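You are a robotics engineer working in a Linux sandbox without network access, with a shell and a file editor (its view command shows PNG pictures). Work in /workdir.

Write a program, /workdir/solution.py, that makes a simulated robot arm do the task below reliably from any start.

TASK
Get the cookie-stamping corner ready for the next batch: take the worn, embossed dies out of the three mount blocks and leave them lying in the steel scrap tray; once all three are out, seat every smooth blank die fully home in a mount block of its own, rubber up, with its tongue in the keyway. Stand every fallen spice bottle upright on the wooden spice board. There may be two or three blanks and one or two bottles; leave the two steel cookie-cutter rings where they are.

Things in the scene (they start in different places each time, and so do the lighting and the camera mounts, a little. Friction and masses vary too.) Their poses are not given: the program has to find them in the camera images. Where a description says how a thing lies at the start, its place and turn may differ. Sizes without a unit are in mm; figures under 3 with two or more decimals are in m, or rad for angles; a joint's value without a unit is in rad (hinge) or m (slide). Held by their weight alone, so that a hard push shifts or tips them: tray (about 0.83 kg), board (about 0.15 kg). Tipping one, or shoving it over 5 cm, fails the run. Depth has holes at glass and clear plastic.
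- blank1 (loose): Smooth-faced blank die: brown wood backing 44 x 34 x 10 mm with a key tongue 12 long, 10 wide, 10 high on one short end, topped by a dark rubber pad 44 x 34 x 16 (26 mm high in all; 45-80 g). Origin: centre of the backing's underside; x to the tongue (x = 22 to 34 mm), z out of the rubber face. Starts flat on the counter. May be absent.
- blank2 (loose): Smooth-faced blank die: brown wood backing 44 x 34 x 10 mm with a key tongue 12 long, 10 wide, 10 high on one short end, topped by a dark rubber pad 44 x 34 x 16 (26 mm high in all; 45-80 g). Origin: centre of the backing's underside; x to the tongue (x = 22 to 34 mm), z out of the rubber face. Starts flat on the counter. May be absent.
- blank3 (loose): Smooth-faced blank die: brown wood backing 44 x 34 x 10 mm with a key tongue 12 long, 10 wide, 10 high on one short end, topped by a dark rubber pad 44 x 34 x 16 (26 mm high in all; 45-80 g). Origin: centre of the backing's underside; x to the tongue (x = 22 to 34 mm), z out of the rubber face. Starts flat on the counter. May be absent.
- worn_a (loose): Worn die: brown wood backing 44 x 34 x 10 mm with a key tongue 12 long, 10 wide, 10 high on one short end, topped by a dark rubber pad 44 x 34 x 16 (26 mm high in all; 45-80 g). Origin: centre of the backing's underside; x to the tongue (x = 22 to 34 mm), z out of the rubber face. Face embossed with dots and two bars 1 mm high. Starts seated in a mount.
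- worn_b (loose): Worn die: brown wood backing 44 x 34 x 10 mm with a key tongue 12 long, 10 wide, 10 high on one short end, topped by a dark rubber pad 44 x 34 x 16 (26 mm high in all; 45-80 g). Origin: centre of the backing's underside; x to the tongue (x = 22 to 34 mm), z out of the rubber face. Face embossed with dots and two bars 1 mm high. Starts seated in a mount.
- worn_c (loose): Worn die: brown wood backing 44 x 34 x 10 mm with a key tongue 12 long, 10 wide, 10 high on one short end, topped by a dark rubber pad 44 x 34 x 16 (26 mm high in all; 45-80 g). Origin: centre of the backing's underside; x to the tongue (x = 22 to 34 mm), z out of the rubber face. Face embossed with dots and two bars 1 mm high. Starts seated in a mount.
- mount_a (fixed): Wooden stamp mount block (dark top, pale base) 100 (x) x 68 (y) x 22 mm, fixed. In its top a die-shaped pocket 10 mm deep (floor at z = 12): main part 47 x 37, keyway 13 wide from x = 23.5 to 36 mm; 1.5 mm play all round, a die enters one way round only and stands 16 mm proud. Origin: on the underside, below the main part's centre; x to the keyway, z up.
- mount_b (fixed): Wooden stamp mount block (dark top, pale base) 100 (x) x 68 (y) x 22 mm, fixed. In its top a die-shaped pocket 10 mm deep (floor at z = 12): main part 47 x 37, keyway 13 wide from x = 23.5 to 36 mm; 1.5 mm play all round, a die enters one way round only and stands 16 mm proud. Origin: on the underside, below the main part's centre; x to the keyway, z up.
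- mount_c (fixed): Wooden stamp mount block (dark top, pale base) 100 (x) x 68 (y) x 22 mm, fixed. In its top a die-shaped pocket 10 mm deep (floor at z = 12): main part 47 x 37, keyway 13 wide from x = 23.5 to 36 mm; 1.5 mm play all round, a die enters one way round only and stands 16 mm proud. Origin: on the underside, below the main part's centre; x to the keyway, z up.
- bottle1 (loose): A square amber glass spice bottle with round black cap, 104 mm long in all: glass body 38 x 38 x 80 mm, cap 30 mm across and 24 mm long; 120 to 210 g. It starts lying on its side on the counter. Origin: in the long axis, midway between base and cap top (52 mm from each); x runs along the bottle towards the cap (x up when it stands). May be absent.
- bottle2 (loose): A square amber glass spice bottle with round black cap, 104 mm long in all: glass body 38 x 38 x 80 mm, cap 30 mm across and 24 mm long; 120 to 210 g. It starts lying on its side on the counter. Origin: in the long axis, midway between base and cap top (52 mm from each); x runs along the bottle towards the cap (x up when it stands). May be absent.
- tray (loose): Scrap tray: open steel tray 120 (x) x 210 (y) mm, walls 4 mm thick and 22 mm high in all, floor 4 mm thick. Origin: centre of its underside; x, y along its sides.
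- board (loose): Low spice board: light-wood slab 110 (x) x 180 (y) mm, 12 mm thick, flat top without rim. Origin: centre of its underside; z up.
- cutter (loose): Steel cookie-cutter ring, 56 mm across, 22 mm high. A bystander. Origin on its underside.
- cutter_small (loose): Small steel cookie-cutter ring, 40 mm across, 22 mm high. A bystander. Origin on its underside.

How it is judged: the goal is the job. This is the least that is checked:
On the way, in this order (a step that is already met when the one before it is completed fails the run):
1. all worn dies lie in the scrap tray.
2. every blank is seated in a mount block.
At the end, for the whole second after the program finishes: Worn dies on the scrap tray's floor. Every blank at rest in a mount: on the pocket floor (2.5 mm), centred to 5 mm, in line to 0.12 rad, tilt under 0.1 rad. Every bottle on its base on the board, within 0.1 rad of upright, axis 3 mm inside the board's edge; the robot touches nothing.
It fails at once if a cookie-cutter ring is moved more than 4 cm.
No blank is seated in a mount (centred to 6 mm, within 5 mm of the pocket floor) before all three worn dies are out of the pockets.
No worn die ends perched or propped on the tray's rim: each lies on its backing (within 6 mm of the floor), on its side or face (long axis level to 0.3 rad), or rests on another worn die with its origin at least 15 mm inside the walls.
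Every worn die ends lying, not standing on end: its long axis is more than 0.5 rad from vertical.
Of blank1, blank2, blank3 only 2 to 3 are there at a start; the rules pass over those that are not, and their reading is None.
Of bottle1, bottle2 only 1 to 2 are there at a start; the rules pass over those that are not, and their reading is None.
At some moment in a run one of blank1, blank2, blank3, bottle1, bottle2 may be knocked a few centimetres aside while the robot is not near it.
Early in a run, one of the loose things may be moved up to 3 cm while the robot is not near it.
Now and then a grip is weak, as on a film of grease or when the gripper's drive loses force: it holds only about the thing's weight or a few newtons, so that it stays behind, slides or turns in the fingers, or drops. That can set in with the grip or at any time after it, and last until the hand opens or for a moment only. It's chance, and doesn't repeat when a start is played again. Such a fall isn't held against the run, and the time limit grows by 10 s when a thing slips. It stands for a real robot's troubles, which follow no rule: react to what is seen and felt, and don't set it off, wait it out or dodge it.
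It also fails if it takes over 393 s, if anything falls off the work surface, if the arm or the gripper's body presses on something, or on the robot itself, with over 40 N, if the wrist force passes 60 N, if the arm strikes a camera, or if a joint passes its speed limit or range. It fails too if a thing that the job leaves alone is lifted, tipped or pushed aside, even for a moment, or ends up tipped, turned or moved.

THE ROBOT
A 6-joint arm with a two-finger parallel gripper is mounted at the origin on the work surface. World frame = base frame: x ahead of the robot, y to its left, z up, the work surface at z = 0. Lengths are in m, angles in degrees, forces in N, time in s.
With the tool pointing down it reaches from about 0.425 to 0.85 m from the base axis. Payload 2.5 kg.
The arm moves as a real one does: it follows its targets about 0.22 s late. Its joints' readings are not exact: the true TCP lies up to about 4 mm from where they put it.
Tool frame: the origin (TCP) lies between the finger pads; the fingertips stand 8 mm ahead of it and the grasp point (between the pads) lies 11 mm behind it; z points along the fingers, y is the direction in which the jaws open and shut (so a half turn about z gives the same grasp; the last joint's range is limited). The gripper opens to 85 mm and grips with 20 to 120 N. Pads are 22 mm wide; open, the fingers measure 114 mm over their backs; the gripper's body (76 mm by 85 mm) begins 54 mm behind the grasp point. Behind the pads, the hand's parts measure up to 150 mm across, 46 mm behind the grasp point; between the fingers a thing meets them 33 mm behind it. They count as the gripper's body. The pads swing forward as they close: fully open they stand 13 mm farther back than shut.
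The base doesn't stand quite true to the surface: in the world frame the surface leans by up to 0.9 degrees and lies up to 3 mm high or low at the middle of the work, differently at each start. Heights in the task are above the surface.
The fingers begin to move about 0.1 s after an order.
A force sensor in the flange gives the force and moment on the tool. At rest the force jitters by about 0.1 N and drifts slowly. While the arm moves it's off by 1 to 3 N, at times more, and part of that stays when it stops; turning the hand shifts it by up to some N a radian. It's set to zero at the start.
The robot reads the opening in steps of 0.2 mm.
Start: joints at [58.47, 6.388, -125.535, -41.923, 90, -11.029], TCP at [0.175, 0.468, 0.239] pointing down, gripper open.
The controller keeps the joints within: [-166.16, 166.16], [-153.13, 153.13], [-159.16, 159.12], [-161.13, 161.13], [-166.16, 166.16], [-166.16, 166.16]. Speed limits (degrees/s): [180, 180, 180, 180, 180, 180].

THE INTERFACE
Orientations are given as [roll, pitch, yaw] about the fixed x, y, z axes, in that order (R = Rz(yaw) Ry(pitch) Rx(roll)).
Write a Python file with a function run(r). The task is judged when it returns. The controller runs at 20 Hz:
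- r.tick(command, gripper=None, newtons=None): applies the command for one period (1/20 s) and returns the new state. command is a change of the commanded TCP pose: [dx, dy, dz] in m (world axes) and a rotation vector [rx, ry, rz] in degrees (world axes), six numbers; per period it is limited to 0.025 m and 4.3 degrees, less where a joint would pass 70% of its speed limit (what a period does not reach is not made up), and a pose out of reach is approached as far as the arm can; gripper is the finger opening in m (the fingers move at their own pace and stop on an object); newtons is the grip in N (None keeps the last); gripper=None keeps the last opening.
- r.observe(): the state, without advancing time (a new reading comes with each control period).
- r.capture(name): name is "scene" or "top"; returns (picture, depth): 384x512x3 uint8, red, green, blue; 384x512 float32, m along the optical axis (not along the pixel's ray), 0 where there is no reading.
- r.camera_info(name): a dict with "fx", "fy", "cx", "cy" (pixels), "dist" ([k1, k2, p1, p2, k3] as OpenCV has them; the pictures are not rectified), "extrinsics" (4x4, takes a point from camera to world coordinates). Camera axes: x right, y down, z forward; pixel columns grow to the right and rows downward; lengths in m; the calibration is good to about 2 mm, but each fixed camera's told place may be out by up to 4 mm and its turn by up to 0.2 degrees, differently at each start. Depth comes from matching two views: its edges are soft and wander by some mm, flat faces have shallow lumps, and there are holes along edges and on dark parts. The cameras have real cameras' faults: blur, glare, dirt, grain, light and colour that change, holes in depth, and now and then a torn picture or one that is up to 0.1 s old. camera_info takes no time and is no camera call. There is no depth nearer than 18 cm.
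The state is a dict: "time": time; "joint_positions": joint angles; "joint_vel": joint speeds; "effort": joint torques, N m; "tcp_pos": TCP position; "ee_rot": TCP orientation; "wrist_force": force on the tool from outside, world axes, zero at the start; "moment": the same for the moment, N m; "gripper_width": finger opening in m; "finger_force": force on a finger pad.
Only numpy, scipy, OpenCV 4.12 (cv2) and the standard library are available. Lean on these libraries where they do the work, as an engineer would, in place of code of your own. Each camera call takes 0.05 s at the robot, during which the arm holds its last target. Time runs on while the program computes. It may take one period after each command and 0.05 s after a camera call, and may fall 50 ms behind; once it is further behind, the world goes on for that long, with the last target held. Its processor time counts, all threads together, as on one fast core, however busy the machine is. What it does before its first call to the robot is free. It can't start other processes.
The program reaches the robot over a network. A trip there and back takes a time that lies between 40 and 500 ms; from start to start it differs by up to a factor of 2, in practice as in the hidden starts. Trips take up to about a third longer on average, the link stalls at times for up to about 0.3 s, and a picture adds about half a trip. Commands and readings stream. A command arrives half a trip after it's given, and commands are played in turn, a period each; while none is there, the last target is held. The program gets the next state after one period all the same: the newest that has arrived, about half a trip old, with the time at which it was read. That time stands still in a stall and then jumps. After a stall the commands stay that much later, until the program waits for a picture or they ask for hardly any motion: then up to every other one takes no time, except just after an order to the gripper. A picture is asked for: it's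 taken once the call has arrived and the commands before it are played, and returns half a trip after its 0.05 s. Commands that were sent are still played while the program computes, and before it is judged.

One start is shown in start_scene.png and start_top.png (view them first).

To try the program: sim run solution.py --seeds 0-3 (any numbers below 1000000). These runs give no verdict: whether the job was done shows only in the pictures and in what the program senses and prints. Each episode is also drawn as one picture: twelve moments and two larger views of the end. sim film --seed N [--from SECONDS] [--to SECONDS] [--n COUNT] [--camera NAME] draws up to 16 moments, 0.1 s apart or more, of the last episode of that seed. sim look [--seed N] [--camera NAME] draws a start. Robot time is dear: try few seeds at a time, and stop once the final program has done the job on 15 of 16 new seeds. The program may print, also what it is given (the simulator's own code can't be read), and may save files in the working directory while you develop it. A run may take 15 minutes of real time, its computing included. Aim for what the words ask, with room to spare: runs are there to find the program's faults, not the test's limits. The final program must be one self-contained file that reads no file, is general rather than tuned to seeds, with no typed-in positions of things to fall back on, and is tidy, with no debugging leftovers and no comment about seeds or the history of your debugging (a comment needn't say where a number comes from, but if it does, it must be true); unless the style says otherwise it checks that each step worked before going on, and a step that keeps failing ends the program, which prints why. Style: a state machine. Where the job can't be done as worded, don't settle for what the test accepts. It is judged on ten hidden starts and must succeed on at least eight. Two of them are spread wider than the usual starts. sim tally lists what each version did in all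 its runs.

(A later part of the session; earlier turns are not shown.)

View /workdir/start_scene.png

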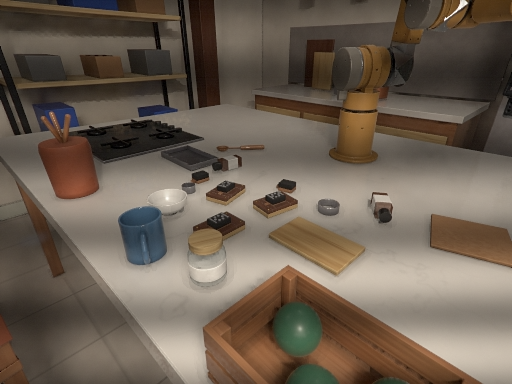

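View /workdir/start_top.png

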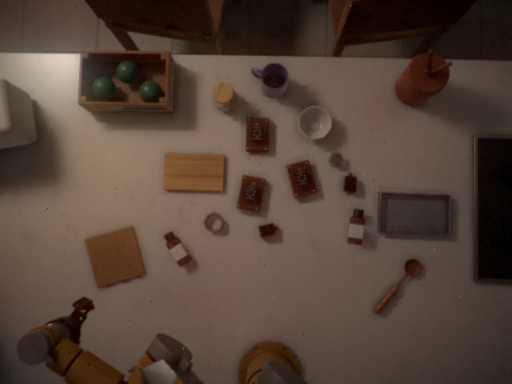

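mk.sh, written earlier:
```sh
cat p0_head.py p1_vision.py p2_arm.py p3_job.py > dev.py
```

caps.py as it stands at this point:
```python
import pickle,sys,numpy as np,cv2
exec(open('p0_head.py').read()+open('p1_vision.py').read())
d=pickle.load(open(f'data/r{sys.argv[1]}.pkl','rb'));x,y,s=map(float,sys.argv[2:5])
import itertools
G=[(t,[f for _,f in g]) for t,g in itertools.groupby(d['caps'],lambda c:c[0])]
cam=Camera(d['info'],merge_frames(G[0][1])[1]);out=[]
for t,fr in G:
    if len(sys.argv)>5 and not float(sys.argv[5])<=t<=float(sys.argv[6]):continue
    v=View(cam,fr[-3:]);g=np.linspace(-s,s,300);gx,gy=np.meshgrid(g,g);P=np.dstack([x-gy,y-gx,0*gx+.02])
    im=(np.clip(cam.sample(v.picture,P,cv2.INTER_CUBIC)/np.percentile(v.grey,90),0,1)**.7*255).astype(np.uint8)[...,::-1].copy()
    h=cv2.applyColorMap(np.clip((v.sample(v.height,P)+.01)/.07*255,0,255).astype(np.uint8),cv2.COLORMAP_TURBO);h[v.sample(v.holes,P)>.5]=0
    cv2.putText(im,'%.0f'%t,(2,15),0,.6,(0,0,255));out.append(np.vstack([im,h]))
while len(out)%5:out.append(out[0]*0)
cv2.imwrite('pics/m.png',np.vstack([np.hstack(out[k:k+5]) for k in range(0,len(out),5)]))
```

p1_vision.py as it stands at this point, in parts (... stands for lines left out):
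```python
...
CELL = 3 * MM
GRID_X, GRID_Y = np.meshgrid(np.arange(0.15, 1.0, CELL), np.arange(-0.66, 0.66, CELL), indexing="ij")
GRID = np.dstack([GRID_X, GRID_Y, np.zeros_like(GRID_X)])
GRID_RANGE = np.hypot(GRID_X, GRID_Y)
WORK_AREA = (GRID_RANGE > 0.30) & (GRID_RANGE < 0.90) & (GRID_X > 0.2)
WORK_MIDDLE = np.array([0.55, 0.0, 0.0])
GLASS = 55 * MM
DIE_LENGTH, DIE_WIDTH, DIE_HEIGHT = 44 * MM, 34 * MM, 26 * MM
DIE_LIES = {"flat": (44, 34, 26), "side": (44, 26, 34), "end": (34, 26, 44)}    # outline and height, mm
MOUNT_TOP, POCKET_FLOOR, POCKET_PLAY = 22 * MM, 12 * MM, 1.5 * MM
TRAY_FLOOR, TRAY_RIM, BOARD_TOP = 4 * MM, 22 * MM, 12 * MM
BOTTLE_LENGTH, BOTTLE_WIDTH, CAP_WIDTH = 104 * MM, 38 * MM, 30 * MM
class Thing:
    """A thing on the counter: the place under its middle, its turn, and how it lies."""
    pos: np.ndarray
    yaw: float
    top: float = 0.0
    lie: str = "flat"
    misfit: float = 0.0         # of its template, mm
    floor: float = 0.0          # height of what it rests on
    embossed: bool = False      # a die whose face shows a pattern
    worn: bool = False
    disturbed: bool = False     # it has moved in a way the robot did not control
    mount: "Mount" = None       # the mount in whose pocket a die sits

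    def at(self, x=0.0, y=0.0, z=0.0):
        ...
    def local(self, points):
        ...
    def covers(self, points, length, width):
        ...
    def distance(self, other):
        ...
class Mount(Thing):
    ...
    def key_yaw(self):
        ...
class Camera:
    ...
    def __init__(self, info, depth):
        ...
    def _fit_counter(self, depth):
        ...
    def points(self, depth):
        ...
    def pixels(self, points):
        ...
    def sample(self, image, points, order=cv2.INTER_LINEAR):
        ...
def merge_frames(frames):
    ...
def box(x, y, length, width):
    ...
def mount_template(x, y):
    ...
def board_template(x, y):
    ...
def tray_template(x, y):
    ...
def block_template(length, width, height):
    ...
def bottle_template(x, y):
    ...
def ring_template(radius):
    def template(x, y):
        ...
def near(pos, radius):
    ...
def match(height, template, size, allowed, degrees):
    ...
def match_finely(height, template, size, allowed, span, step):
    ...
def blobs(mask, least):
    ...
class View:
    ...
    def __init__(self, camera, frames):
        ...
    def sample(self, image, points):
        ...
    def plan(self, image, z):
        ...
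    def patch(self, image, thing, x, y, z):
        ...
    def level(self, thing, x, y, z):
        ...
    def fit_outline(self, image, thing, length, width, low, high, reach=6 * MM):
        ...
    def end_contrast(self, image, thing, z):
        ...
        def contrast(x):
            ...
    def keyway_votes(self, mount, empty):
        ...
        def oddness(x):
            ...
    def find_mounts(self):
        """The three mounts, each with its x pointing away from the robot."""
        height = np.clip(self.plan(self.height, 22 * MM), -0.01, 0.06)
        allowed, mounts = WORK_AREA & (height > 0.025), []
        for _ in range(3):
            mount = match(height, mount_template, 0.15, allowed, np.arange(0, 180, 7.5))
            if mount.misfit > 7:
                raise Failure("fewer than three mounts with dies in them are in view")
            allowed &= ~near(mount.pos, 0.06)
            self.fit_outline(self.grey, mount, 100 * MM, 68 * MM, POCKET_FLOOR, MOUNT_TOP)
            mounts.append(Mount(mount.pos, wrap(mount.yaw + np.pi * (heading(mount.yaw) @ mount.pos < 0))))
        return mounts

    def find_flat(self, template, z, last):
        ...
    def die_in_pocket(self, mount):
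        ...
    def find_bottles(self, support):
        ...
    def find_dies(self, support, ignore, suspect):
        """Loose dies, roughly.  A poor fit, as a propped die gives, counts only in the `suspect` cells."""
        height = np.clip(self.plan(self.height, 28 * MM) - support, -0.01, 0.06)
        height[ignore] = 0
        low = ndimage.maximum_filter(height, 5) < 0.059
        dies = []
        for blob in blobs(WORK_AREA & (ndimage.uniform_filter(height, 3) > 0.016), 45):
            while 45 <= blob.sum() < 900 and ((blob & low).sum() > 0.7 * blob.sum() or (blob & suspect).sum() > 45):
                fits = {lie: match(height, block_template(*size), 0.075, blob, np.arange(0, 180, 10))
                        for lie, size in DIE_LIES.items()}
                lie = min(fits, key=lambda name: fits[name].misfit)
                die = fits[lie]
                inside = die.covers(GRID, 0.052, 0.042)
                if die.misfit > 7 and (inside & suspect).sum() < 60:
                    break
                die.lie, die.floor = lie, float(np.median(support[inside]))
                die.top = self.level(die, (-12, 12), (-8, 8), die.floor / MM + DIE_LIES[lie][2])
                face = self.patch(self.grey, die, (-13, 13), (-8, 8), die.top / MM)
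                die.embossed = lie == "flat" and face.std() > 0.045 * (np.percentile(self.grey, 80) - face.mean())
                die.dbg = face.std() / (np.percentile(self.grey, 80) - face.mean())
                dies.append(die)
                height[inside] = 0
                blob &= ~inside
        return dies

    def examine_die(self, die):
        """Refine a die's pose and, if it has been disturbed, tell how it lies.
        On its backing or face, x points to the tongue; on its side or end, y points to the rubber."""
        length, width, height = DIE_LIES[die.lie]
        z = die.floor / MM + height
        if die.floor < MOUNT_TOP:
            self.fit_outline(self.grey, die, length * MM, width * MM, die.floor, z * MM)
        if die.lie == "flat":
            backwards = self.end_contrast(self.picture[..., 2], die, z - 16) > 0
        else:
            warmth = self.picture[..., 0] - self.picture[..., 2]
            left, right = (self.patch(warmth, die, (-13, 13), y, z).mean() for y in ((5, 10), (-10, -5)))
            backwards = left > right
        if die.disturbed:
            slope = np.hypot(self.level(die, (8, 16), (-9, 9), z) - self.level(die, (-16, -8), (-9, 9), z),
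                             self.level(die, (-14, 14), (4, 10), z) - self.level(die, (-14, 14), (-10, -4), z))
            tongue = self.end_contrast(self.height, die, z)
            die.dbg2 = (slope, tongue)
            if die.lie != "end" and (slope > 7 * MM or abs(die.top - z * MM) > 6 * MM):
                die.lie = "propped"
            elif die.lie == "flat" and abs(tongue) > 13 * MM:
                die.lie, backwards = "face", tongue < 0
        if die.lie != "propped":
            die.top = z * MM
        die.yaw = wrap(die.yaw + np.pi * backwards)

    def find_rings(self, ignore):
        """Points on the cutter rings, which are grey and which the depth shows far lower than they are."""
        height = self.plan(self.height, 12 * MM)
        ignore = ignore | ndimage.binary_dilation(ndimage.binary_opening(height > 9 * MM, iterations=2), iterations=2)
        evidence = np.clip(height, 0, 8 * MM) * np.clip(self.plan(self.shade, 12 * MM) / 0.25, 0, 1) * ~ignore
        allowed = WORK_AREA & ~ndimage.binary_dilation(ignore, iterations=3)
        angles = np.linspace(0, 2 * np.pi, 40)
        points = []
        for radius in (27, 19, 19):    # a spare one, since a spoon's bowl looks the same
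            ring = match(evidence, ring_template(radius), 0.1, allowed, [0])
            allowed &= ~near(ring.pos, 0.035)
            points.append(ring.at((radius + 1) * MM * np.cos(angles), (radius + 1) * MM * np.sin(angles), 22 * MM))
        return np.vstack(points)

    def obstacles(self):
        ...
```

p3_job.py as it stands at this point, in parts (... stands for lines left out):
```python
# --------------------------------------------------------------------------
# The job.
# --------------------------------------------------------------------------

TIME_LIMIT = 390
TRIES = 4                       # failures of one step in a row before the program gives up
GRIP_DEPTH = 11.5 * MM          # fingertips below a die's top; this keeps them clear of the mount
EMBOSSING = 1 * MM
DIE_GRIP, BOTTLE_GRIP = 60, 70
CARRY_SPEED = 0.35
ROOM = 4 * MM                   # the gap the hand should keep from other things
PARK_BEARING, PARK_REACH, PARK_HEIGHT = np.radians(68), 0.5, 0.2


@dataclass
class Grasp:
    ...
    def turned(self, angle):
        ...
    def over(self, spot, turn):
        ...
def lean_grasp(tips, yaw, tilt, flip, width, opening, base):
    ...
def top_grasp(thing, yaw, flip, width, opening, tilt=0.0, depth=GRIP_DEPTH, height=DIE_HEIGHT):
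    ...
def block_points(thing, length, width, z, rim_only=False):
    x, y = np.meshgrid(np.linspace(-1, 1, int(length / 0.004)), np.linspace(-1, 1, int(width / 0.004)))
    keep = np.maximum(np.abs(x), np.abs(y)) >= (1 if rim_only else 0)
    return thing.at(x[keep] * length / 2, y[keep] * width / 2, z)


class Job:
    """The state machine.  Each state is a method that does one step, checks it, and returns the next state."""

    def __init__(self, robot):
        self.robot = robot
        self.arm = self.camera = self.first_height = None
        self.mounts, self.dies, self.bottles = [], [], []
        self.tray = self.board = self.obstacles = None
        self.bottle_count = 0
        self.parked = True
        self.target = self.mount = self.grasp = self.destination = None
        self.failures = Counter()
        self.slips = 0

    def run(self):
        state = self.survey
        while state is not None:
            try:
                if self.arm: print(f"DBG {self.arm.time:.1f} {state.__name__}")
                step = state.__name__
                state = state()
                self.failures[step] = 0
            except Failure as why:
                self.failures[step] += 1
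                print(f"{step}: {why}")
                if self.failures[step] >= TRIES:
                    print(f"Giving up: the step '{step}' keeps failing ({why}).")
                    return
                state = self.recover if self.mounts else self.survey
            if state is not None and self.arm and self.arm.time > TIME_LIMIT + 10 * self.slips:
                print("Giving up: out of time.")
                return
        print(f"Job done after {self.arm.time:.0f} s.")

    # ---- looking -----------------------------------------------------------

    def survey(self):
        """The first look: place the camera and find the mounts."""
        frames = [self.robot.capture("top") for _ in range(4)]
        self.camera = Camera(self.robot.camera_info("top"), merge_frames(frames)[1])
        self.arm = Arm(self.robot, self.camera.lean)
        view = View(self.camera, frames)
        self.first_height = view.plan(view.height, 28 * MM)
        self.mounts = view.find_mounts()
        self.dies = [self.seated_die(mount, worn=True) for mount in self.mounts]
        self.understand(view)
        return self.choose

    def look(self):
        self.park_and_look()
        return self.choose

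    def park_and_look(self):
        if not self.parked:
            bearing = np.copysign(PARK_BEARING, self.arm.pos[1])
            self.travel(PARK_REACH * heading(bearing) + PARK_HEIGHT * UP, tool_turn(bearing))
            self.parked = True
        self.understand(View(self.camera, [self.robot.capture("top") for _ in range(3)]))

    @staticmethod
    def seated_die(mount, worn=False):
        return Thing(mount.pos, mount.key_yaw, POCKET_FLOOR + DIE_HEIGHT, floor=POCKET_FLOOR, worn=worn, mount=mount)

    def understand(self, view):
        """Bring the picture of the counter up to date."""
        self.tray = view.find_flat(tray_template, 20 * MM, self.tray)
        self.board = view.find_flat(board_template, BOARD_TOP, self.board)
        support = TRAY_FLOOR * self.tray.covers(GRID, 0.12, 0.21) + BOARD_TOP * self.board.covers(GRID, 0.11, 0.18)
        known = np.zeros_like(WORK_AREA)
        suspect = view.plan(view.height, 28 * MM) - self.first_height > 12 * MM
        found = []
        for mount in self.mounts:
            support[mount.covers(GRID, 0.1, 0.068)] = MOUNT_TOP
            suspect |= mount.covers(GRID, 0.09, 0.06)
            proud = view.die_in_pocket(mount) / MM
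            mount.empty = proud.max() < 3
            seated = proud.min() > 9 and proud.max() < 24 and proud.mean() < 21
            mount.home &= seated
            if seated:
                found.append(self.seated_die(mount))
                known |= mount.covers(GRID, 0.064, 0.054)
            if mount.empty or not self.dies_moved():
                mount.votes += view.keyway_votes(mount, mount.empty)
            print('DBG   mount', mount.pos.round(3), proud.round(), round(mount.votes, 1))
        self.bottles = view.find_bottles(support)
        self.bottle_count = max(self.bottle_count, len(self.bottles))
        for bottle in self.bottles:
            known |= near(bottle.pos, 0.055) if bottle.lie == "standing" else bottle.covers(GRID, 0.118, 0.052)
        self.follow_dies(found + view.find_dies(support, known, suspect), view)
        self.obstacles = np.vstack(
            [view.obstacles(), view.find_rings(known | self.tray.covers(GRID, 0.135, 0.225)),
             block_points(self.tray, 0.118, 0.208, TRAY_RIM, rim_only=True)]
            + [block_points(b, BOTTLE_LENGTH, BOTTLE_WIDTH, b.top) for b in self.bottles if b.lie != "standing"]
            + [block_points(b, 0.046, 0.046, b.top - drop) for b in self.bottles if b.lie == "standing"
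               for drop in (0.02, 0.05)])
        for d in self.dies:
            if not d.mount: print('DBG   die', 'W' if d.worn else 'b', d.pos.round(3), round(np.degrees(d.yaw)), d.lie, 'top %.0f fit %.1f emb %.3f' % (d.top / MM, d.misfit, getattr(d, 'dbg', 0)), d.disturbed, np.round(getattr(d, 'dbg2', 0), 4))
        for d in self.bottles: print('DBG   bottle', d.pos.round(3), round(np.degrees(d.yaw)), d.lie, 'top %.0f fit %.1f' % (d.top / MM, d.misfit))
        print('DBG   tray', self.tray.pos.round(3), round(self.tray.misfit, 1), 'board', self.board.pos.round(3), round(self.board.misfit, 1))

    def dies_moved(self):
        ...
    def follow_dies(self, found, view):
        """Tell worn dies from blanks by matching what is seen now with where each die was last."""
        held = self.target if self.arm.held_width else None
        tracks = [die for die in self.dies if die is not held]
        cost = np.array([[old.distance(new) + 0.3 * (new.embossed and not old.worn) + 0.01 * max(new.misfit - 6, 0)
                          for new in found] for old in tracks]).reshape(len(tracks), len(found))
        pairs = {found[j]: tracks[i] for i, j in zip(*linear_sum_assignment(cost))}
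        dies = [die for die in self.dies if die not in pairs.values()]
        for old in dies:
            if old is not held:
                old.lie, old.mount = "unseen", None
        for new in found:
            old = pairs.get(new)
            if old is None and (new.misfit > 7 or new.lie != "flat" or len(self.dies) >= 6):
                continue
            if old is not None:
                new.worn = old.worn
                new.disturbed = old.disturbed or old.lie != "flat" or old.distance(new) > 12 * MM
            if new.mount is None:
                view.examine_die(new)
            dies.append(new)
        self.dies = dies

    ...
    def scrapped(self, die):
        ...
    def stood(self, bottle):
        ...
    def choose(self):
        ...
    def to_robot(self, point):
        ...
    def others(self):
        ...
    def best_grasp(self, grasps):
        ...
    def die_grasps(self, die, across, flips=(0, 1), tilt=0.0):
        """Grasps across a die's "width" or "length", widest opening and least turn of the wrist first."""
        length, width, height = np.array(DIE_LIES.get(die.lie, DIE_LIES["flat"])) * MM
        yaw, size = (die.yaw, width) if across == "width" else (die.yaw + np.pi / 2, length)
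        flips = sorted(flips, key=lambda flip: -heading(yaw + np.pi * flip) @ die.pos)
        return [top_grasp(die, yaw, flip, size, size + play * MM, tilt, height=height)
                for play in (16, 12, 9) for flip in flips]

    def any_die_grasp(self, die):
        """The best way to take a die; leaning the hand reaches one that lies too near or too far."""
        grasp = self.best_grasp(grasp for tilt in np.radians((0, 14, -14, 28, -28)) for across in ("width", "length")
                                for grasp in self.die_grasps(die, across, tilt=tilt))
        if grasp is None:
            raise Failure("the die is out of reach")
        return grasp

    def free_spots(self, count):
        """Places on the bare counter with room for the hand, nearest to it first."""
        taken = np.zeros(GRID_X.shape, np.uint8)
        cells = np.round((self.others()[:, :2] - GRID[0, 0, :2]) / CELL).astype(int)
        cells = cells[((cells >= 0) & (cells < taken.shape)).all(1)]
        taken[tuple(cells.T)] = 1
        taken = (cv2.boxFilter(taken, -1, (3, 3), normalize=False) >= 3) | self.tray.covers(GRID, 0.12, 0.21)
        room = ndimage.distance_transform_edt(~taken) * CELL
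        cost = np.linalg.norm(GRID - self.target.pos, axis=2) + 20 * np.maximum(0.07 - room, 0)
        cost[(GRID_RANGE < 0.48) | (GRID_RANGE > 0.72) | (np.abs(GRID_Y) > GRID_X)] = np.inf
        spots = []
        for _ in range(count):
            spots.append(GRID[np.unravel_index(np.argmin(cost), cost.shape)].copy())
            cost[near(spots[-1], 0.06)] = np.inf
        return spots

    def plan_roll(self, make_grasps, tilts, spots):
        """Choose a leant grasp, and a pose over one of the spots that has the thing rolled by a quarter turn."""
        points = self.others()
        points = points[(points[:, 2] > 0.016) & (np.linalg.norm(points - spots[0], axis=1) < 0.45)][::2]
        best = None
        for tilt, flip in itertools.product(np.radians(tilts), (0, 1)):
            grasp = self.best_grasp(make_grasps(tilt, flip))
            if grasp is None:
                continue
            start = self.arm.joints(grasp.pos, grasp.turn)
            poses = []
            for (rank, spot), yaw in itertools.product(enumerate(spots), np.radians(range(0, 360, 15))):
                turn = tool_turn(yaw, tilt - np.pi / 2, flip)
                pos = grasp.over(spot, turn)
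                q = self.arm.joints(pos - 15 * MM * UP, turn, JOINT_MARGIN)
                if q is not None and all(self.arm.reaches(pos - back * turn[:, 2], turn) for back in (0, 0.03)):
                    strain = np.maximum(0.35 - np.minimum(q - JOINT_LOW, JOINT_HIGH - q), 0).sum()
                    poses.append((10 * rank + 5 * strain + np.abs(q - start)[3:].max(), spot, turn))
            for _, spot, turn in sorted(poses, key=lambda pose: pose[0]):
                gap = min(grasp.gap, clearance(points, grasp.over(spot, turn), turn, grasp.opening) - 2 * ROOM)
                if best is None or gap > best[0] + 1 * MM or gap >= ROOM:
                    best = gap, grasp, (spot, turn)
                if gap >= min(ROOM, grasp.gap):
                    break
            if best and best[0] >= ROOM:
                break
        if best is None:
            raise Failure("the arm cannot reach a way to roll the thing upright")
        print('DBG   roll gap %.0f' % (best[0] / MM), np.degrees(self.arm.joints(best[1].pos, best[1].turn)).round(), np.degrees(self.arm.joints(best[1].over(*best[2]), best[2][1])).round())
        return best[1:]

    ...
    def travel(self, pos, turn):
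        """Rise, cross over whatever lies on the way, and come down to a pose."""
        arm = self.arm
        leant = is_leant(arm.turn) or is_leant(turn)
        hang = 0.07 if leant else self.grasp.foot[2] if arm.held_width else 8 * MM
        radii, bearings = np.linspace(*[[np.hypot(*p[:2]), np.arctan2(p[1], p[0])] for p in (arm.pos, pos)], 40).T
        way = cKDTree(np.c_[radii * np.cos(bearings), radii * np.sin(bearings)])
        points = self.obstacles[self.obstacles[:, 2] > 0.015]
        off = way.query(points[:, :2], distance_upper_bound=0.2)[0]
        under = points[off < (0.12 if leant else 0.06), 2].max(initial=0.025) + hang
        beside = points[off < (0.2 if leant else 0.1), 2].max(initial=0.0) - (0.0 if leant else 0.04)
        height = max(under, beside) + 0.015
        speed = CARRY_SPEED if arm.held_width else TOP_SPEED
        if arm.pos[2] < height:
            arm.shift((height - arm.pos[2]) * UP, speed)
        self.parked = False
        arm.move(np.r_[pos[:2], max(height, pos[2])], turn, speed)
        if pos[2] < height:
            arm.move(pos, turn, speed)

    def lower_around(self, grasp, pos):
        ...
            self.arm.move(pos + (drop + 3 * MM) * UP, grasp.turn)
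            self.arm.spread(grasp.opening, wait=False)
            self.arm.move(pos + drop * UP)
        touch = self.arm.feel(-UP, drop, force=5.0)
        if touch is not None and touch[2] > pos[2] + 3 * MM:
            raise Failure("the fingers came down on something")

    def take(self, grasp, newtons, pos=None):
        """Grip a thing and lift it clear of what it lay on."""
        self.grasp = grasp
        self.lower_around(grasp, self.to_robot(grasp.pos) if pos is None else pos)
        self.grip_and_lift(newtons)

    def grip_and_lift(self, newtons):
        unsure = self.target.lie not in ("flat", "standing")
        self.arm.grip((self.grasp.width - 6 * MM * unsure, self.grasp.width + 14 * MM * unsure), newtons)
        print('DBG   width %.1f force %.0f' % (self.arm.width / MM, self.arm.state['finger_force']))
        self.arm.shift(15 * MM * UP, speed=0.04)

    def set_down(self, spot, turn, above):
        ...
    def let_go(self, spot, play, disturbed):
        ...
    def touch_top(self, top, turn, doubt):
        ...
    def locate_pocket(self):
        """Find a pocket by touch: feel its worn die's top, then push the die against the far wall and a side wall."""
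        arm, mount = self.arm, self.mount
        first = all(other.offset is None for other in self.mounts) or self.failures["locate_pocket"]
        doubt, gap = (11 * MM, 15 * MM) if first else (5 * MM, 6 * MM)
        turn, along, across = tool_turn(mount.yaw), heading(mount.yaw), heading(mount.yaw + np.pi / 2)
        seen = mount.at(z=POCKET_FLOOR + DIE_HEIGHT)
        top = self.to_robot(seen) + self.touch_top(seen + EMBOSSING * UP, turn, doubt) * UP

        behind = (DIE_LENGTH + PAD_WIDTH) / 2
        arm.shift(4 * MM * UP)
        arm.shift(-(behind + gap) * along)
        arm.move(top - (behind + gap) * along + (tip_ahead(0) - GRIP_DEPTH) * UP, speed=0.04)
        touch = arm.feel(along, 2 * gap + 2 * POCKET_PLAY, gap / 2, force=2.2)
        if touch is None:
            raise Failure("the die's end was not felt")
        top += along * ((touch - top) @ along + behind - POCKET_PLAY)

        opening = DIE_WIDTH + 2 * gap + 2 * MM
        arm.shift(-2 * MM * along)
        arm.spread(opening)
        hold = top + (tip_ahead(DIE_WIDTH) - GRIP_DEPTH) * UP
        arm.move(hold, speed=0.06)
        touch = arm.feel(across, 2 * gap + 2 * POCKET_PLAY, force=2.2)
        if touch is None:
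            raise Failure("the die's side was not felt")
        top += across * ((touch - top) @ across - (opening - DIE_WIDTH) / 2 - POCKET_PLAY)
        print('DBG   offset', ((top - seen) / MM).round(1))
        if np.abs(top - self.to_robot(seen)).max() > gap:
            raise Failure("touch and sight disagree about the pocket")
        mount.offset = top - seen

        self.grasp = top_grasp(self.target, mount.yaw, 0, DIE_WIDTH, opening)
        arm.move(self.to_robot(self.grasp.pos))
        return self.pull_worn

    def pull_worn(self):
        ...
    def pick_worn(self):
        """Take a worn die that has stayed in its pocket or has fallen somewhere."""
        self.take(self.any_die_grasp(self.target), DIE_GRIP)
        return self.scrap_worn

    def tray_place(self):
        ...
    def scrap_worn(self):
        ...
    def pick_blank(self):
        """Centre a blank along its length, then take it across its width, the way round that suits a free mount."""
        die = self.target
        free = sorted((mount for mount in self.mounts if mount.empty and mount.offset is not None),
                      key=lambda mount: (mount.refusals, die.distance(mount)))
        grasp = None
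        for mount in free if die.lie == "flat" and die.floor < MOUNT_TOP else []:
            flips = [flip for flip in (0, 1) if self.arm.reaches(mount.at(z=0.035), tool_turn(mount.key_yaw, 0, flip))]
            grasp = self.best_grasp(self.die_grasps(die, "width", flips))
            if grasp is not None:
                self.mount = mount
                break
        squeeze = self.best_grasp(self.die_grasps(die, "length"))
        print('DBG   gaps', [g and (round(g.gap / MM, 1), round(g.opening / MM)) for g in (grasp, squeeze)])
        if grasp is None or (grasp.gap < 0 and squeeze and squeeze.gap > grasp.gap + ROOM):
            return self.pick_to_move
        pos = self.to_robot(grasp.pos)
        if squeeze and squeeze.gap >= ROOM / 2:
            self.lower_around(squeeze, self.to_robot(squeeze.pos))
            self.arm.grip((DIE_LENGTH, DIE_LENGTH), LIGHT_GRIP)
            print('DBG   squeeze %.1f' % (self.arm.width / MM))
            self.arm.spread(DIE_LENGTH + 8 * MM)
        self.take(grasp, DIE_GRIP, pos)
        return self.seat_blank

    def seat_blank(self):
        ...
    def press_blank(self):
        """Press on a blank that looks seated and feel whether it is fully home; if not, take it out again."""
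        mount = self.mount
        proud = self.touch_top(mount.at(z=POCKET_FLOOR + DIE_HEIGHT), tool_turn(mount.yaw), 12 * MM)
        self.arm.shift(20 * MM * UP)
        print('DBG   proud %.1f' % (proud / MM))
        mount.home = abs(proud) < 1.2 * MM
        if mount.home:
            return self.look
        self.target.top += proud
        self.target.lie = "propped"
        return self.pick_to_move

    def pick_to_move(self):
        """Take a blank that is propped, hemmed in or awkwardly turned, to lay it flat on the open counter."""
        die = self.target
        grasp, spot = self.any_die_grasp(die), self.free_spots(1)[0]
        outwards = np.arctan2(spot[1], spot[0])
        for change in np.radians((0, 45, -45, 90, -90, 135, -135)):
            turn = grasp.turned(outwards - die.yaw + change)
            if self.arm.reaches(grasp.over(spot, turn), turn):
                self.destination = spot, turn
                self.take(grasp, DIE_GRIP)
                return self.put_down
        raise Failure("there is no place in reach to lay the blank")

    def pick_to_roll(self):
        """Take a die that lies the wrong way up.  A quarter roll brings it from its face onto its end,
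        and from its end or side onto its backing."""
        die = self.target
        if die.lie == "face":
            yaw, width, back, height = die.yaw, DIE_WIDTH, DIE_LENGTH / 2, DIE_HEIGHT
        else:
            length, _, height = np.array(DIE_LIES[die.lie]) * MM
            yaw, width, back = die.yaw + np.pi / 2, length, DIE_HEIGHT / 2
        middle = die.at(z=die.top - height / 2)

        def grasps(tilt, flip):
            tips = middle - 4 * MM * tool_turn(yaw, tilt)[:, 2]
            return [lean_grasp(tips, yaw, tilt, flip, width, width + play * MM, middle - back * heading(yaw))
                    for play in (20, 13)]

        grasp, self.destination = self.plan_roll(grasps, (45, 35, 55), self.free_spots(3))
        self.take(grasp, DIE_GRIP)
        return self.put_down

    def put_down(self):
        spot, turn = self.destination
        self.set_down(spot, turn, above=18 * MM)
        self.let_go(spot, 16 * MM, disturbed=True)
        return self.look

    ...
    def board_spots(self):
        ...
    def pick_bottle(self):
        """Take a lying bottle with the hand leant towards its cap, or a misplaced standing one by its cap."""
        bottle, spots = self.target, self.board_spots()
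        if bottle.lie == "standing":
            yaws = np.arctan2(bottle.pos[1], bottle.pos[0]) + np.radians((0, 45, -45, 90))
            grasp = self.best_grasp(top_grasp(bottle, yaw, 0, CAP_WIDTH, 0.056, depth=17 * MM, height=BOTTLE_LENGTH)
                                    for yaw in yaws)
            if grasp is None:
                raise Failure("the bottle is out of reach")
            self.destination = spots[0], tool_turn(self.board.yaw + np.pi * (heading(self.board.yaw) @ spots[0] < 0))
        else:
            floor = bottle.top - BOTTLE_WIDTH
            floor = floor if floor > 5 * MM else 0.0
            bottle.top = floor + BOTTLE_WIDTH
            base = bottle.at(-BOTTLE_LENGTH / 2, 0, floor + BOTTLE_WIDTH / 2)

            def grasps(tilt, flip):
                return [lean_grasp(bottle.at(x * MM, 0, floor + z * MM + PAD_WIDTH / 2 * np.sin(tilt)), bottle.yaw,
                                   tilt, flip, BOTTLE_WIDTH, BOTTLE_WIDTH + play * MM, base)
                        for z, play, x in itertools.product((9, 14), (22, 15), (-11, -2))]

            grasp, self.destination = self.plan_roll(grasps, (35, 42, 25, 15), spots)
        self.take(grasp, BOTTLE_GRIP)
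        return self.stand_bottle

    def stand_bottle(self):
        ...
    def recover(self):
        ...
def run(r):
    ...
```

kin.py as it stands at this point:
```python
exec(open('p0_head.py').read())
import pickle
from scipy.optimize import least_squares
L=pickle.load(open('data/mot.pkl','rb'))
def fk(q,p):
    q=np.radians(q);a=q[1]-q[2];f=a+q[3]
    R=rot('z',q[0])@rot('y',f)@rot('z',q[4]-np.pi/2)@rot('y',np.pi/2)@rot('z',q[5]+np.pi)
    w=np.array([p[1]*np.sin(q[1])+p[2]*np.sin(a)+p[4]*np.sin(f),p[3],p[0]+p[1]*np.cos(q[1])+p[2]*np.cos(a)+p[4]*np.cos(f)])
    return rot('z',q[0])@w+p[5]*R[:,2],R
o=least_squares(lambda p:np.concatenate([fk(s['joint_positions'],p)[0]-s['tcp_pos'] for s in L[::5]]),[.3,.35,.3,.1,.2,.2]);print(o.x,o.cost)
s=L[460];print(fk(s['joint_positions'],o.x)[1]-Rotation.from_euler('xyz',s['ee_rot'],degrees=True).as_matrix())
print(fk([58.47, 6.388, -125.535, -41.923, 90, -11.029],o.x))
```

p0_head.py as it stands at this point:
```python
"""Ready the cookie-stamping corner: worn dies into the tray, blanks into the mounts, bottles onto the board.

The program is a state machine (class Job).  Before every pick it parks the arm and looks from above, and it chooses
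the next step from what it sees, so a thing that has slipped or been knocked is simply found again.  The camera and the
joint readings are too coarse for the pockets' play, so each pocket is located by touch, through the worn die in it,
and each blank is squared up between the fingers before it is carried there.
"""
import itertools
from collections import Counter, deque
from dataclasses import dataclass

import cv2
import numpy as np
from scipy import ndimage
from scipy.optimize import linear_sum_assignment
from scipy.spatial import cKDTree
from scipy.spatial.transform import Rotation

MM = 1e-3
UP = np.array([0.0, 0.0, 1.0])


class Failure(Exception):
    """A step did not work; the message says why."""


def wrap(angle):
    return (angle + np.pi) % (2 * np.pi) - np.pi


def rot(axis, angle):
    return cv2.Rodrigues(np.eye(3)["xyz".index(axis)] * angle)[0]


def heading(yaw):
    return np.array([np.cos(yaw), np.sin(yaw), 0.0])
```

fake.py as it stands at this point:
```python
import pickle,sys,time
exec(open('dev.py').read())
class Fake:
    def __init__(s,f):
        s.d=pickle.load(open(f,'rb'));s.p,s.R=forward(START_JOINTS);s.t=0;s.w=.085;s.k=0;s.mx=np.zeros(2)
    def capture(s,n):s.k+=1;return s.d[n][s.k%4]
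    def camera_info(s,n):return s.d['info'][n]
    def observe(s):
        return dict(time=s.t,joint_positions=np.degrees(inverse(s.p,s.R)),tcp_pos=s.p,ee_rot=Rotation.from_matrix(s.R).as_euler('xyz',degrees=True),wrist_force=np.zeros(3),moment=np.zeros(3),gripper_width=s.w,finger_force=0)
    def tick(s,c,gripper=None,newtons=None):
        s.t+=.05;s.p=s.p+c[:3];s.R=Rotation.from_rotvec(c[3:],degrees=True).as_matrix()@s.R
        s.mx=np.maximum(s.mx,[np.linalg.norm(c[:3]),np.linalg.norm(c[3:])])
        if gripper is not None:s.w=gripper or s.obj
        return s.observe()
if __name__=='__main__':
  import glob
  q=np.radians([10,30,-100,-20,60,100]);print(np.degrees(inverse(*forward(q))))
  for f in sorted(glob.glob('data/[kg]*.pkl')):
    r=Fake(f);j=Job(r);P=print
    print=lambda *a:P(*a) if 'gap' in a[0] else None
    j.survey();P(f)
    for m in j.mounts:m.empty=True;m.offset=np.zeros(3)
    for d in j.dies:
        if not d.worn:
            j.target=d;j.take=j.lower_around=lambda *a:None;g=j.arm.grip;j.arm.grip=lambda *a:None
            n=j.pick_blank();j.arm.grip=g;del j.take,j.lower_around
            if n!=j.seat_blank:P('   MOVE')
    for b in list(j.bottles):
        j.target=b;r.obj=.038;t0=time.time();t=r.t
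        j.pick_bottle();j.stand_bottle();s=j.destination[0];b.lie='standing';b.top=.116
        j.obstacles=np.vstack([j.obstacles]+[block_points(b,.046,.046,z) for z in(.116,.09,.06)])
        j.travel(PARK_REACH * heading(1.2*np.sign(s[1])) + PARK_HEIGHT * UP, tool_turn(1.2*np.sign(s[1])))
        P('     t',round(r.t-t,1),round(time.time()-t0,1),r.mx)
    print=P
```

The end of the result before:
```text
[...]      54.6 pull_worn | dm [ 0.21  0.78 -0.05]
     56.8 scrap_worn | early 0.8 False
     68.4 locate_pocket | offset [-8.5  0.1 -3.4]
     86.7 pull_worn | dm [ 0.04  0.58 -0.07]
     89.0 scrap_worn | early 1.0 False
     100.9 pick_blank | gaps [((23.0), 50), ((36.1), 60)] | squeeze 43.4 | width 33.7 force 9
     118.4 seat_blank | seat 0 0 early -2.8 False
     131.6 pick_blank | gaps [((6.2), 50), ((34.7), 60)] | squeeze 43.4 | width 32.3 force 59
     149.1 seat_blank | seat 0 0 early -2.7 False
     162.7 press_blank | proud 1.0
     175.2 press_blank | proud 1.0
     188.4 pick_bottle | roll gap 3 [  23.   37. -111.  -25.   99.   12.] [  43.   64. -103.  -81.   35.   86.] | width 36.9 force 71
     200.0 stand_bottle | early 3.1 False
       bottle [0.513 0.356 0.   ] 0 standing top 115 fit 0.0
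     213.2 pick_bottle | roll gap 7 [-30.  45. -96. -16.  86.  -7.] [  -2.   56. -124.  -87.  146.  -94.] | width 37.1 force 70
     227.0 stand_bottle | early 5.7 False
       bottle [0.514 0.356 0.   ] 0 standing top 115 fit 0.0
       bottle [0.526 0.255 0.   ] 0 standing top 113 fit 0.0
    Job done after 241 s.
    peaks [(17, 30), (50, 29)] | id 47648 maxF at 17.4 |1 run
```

```bash
cd /workdir; grep -B3 -A2 'choose:' run_5.log; python3 caps.py 3028 .47 .065 .06 30 140
```

View /workdir/pics/m.png

```text
       tray [ 0.495 -0.438  0.   ] 4.0 board [0.576 0.417 0.   ] 2.3
     35.5 choose
     == side flat
    choose: the arm cannot reach a way to roll the thing upright
     35.5 recover
     35.5 look
```

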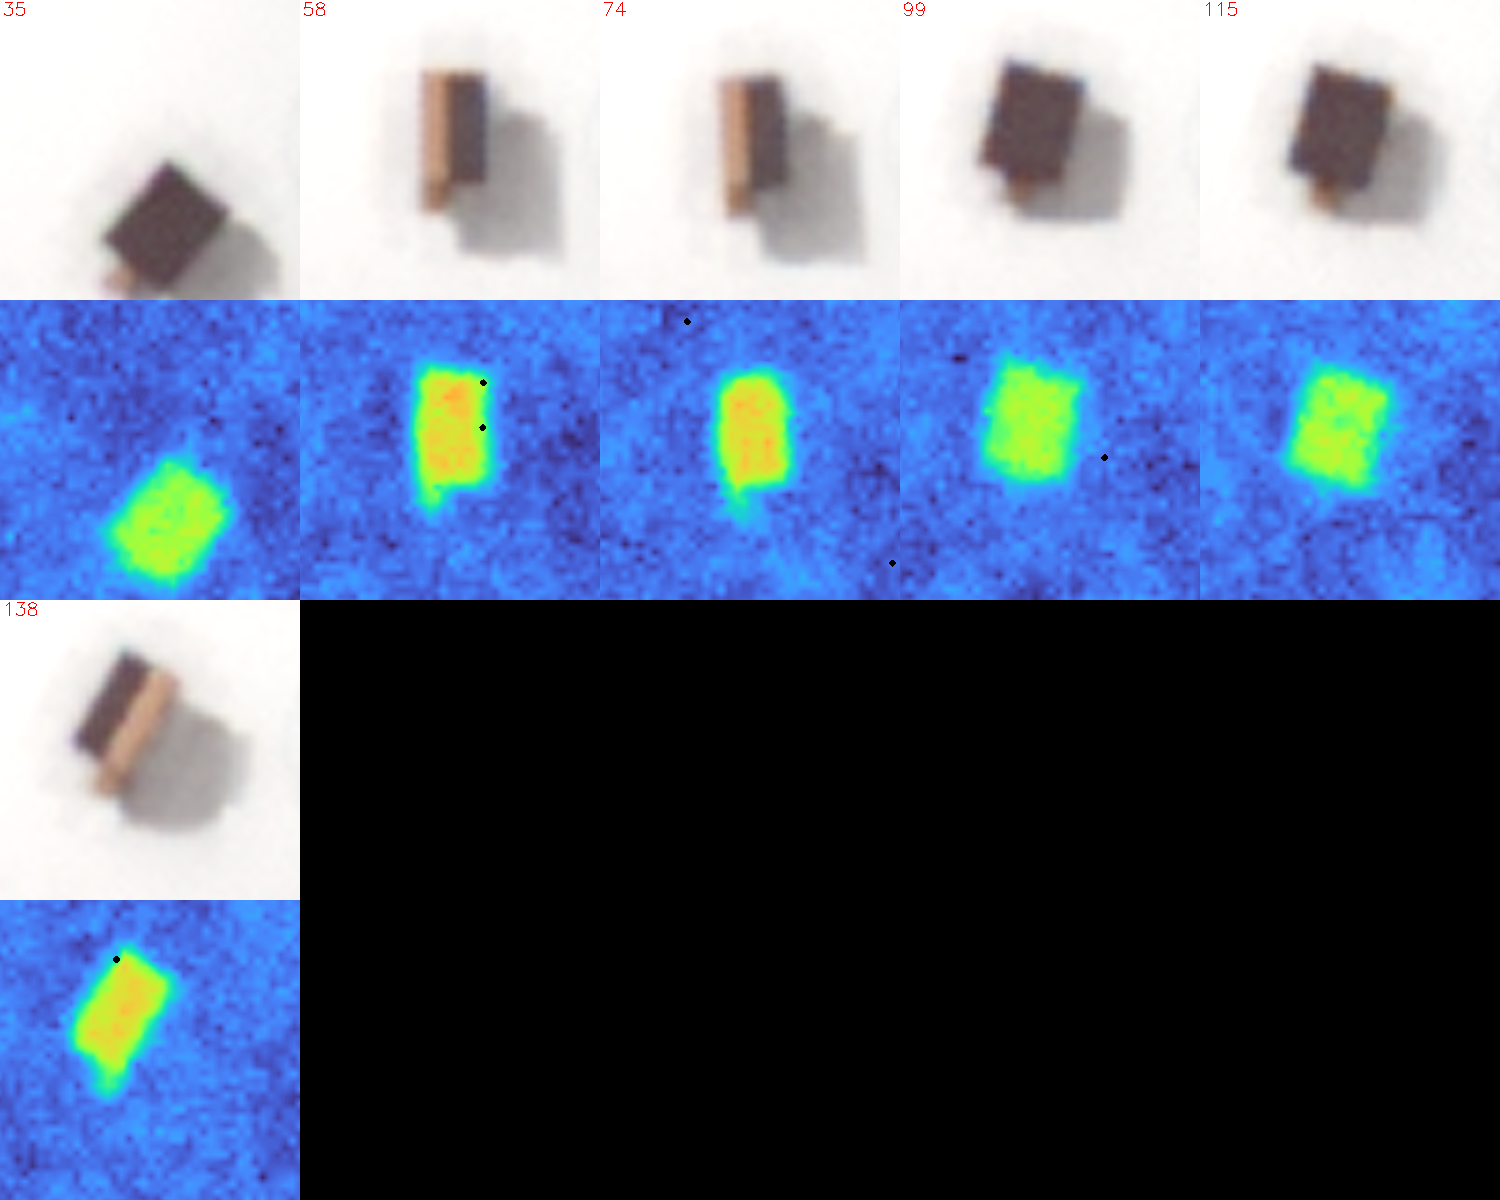

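```bash
cd /workdir; python3 - <<'E'
s=open('p1_vision.py').read()
a=s.index('    def examine_die');b=s.index('    def find_rings')
s=s[:a]+'''    def examine_die(self, die):
        """Refine a die's pose and, if it has been disturbed, tell how it lies.
        On its backing or face, x points to the tongue; on its side or end, y points to the rubber."""
        length, width, height = die.size
        z = (die.floor + height) / MM
        red = self.picture[..., 0]
        if die.lie == "flat":
            if die.floor < MOUNT_TOP:
                self.fit_outline(self.picture[..., 2].copy(), die, length, width, die.floor, z * MM)
            backwards = self.end_contrast(self.picture[..., 2], die, z - 16) > 0
        else:
            left, right = (self.patch(red, die, (-13, 13), y, z).mean() for y in ((3, 9), (-9, -3)))
            backwards = left > right
        if die.disturbed and die.lie != "end":
            slope = self.level(die, (8, 16), (-6, 6), z) - self.level(die, (-16, -8), (-6, 6), z)
            if die.lie == "flat":
                slope = np.hypot(slope, self.level(die, (-14, 14), (4, 10), z) - self.level(die, (-14, 14), (-10, -4), z))
            tongue = self.end_contrast(self.height, die, z)
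            pale = self.patch(red, die, (-15, 15), (-10, 10), z).mean() / np.percentile(red, 80)
            die.dbg2 = (slope, tongue, pale)
            if die.floor >= MOUNT_TOP or abs(slope) > 7 * MM or abs(die.top - z * MM) > 6 * MM:
                die.lie = "propped"
            elif die.lie == "flat" and (abs(tongue) / MM - 13) / 3 + np.clip((pale - 0.5) / 0.1, -3, 1) > 0:
                die.lie, backwards = "face", tongue < 0
        if die.lie != "propped":
            die.top = z * MM
        die.yaw = wrap(die.yaw + np.pi * backwards)

'''+s[b:]
s=s.replace('''                die.lie, die.floor = lie, float(np.median(support[inside]))
''','''                die.lie, die.size, die.floor = lie, np.array(DIE_LIES[lie]) * MM, float(np.median(support[inside]))
''').replace('''    floor: float = 0.0 ''','''    size: tuple = (DIE_LENGTH, DIE_WIDTH, DIE_HEIGHT)       # of a die: its outline and height as it lies
    floor: float = 0.0 ''')
s=s.replace("np.arange(0, 180, 10))\n                        for lie","np.arange(0, 180, 7.5))\n                        for lie")
open('p1_vision.py','w').write(s)

s=open('p3_job.py').read()
s=s.replace("GRIP_DEPTH = 11.5 * MM  ","GRIP_DEPTH = 12 * MM    ").replace("EMBOSSING = 1 * MM\n","").replace("seen + EMBOSSING * UP","seen").replace("abs(proud) < 1.2 * MM","abs(proud) < 1.5 * MM")
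s=s.replace("length, width, height = np.array(DIE_LIES.get(die.lie, DIE_LIES[\"flat\"])) * MM","length, width, height = die.size").replace("length, _, height = np.array(DIE_LIES[die.lie]) * MM","length, _, height = die.size")
s=s.replace("if mount.empty and mount.offset is not None)","if mount.empty)")
a=s.index('    def any_die_grasp');b=s.index('    def free_spots')
s=s[:a]+'''    @staticmethod
    def bottle_grasps(bottle, tilt, flip, onto_base=True):
        """Grasps across a lying bottle's body, the deepest and widest first."""
        floor = bottle.top - BOTTLE_WIDTH
        base = bottle.at(-BOTTLE_LENGTH / 2, 0, floor + BOTTLE_WIDTH / 2) if onto_base else bottle.at(z=floor)
        return [lean_grasp(bottle.at(x * MM, 0, floor + z * MM + PAD_WIDTH / 2 * abs(np.sin(tilt))), bottle.yaw,
                           tilt, flip, BOTTLE_WIDTH, BOTTLE_WIDTH + play * MM, base)
                for z, play, x in itertools.product((9, 14), (22, 15), (-11, -2))]

    def carrying_grasps(self):
        """Ways to take the target as it lies; leaning the hand reaches one that lies too near or too far."""
        for tilt in np.radians((0, 14, -14, 28, -28, 42, -42)):
            for way in (0, 1):
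                if self.target in self.bottles:
                    yield from self.bottle_grasps(self.target, tilt, way, onto_base=False)
                else:
                    yield from self.die_grasps(self.target, ("width", "length")[way], tilt=tilt)

'''+s[b:]
s=s.replace('''        self.take(self.any_die_grasp(self.target), DIE_GRIP)
''','''        grasp = self.best_grasp(self.carrying_grasps())
        if grasp is None:
            raise Failure("the worn die is out of reach")
        self.take(grasp)
''')
a=s.index('    def pick_to_move');b=s.index('    def pick_to_roll')
s=s[:a]+'''    # ---- things that lie awkwardly -----------------------------------------

    def pick_to_move(self):
        """Take a thing that is propped, hemmed in or awkward to reach, to lay it on the open counter with its
        tongue, cap or rubber pointing away from the robot."""
        thing, grasp = self.target, self.best_grasp(self.carrying_grasps())
        if grasp is None:
            raise Failure("the thing is out of reach")
        pointing = thing.yaw + np.pi / 2 * (thing.lie in ("side", "end"))
        for change, spot in itertools.product(np.radians((0, 45, -45, 90, -90, 135, -135)), self.free_spots(3)):
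            turn = grasp.turned(np.arctan2(spot[1], spot[0]) - pointing + change)
            if self.arm.reaches(grasp.over(spot, turn), turn):
                self.destination = spot, turn
                self.take(grasp)
                return self.put_down
        raise Failure("there is no place in reach to lay the thing")

'''+s[b:]
s=s.replace('''        grasp, self.destination = self.plan_roll(grasps, (45, 35, 55), self.free_spots(3))
        self.take(grasp, DIE_GRIP)
''','''        grasp, self.destination = self.plan_roll(grasps, (45, 35, 55), self.free_spots(3))
        if grasp is None:
            return self.pick_to_move
        self.take(grasp)
''')
a=s.index("            floor = bottle.top - BOTTLE_WIDTH\n            floor = floor if");b=s.index("        return self.stand_bottle")
s=s[:a]+'''            grasp, self.destination = self.plan_roll(partial(self.bottle_grasps, bottle), (35, 42, 25, 15), spots)
            if grasp is None:
                return self.pick_to_move
        self.take(grasp)
'''+s[b:]
s=s.replace('''            raise Failure("the arm cannot reach a way to roll the thing upright")''','''            return None, None''').replace("that has the thing rolled by a quarter turn.","with the thing rolled a quarter turn, if any.")
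s=s.replace("def take(self, grasp, newtons, pos=None):","def take(self, grasp, pos=None):").replace('''        self.grip_and_lift(newtons)

    def grip_and_lift(self, newtons):
''','').replace("self.grasp.width + 14 * MM * unsure), newtons)","self.grasp.width + 14 * MM * unsure), GRIP)").replace("self.take(grasp, DIE_GRIP, pos)","self.take(grasp, pos)").replace("DIE_GRIP, BOTTLE_GRIP = 60, 70","GRIP = 65").replace("DIE_GRIP","GRIP")
s=s.replace("(self.grasp.width - 6 * MM * unsure, self.grasp.width","(grasp.width - 9 * MM * unsure, grasp.width")
s=s.replace('''        self.bottle_count = max(''','''        for bottle in self.bottles:
            if bottle.top < BOTTLE_WIDTH + 5 * MM:
                bottle.top = BOTTLE_WIDTH
        self.bottle_count = max(''')
s=s.replace("0.07 - room","(0.095 if self.target in self.bottles else 0.07) - room")
open('p3_job.py','w').write(s)
s=open('p0_head.py').read()
s=s.replace("import dataclass\n","import dataclass\nfrom functools import partial\n")
open('p0_head.py','w').write(s)
E
sh mk.sh; cat > fuzz.py <<'E'
from fake import *
import fake,glob,copy,builtins
fake.print=lambda *a:None
rg=np.random.default_rng(int(sys.argv[1]));C=Counter()
class F2(Fake):
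    def observe(s):
        q=inverse(s.p,s.R,-.1)
        return dict(time=s.t,joint_positions=np.degrees(q),tcp_pos=s.p,ee_rot=Rotation.from_matrix(s.R).as_euler('xyz',degrees=True),wrist_force=np.zeros(3),moment=np.zeros(3),gripper_width=s.w,finger_force=0)
    def tick(s,c,gripper=None,newtons=None):
        q0=inverse(s.p,s.R,-.1);o=Fake.tick(s,c,gripper,newtons);s.qv=max(getattr(s,'qv',0),np.abs(inverse(s.p,s.R,-.1)-q0).max());return o
for f in sorted(glob.glob('data/[kg]*.pkl'))[int(sys.argv[1])::4]:
    r=F2(f);j=Job(r);j.survey();O=j.obstacles;D=j.dies;j.understand=lambda v:None;fake.View_=fake.View
    for m in j.mounts:m.empty=True;m.offset=np.zeros(3)
    j.arm.grip=lambda w,n:setattr(j.arm,'held_width',.001)
    for k in range(45):
        while True:
            rad,az=rg.uniform(.36,.78),rg.uniform(-.85,.85);p=rad*heading(az)
            if np.linalg.norm(O[:,:2]-p[:2],axis=1).min()>.04 and not j.tray.covers(p,.12,.21):break
        kind=rg.choice(['bottle','bottle','flat','worn','side','end','face']);t=Thing(p,rg.uniform(-3.14,3.14));j.obstacles=O;j.bottles=[];j.dies=[]
        if kind=='bottle':t.top=.038;j.bottles=[t];st=j.pick_bottle
        else:
            t.lie={'worn':'flat'}.get(kind,kind);t.size=np.array(DIE_LIES.get(kind,(44,34,26)))*MM;t.top=t.size[2];j.dies=[t]
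            st={'flat':j.pick_blank,'worn':j.pick_worn}.get(kind,j.pick_to_roll)
        j.target=t;seq=[];y=t.yaw;t0=time.time()
        try:
            while st!=j.look:seq.append(st.__name__);st=st()
            seq.append('park');b=np.copysign(PARK_BEARING,j.arm.pos[1]);j.travel(PARK_REACH*heading(b)+PARK_HEIGHT*UP,tool_turn(b));C[kind,'pick_to_move' in seq]+=1
        except Failure as e:
            builtins.print(kind,round(rad,2),round(np.degrees(az)),'rel',round(np.degrees(wrap(y-az))),seq,e);C[kind,'fail']+=1
            r.p,r.R=forward(START_JOINTS);j.arm=Arm(r,j.camera.lean);j.arm.grip=lambda w,n:setattr(j.arm,'held_width',.001)
    builtins.print(r.mx,np.degrees(r.qv)*20)
builtins.print(sorted((str(k[0]),str(k[1]),v) for k,v in C.items()))
E
for i in 0 1 2 3; do OMP_NUM_THREADS=1 python3 fuzz.py $i > fz$i.log 2>&1 & done; wait; cat fz?.log
```

```text
[0.02208551 3.8921095 ] 94.73133734800251
[0.02244745 3.8908889 ] 94.54824989505
bottle 0.62 -47 rel -75 ['pick_bottle', 'stand_bottle', 'park'] a pose is out of the arm's reach
bottle 0.37 6 rel 90 ['pick_bottle', 'pick_to_move'] the thing is out of reach
[0.02234625 3.89590201] 94.94385334506447
[0.02231338 3.89487324] 94.84611079697687
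[('bottle', 'False', 36), ('bottle', 'True', 6), ('bottle', 'fail', 2), ('end', 'False', 16), ('end', 'True', 15), ('face', 'False', 18), ('face', 'True', 11), ('flat', 'False', 14), ('flat', 'True', 9), ('side', 'False', 19), ('side', 'True', 8), ('worn', 'False', 26)]
bottle 0.75 -46 rel -4 ['pick_bottle', 'stand_bottle'] a path leaves the arm's reach
[0.02228202 3.88946231] 94.71132608930844
side 0.77 -29 rel -12 ['pick_to_roll', 'put_down'] a path leaves the arm's reach
[0.02205797 3.8928381 ] 94.71431301315577
bottle 0.36 1 rel 80 ['pick_bottle', 'pick_to_move'] the thing is out of reach
[0.02212926 3.89626455] 94.83239666340052
[0.0223538  3.89386203] 94.64833344415318
[('bottle', 'False', 38), ('bottle', 'True', 9), ('bottle', 'fail', 2), ('end', 'False', 14), ('end', 'True', 11), ('face', 'False', 16), ('face', 'True', 5), ('flat', 'False', 17), ('flat', 'True', 8), ('side', 'False', 18), ('side', 'True', 13), ('side', 'fail', 1), ('worn', 'False', 28)]
bottle 0.77 -23 rel -64 ['pick_bottle'] a pose is out of the arm's reach
bottle 0.74 -22 rel -72 ['pick_bottle', 'stand_bottle'] a path leaves the arm's reach
[0.02236974 3.89871467] 94.90633635694351
[0.02244905 3.89701781] 94.13492623951056
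[0.02226445 3.89349884] 94.8839003845198
[('bottle', 'False', 25), ('bottle', 'True', 9), ('bottle', 'fail', 2), ('end', 'False', 6), ('end', 'True', 7), ('face', 'False', 11), ('face', 'True', 11), ('flat', 'False', 7), ('flat', 'True', 9), ('side', 'False', 14), ('side', 'True', 15), ('worn', 'False', 19)]
bottle 0.78 -26 rel -83 ['pick_bottle', 'stand_bottle'] a path leaves the arm's reach
[0.02228058 3.89984111] 94.8836554095596
[0.02217258 3.89950146] 94.48680702736523
[0.02221044 3.89506425] 94.56376461116434
[('bottle', 'False', 30), ('bottle', 'True', 14), ('bottle', 'fail', 1), ('end', 'False', 6), ('end', 'True', 4), ('face', 'False', 14), ('face', 'True', 12), ('flat', 'False', 11), ('flat', 'True', 6), ('side', 'False', 7), ('side', 'True', 8), ('worn', 'False', 22)]
```

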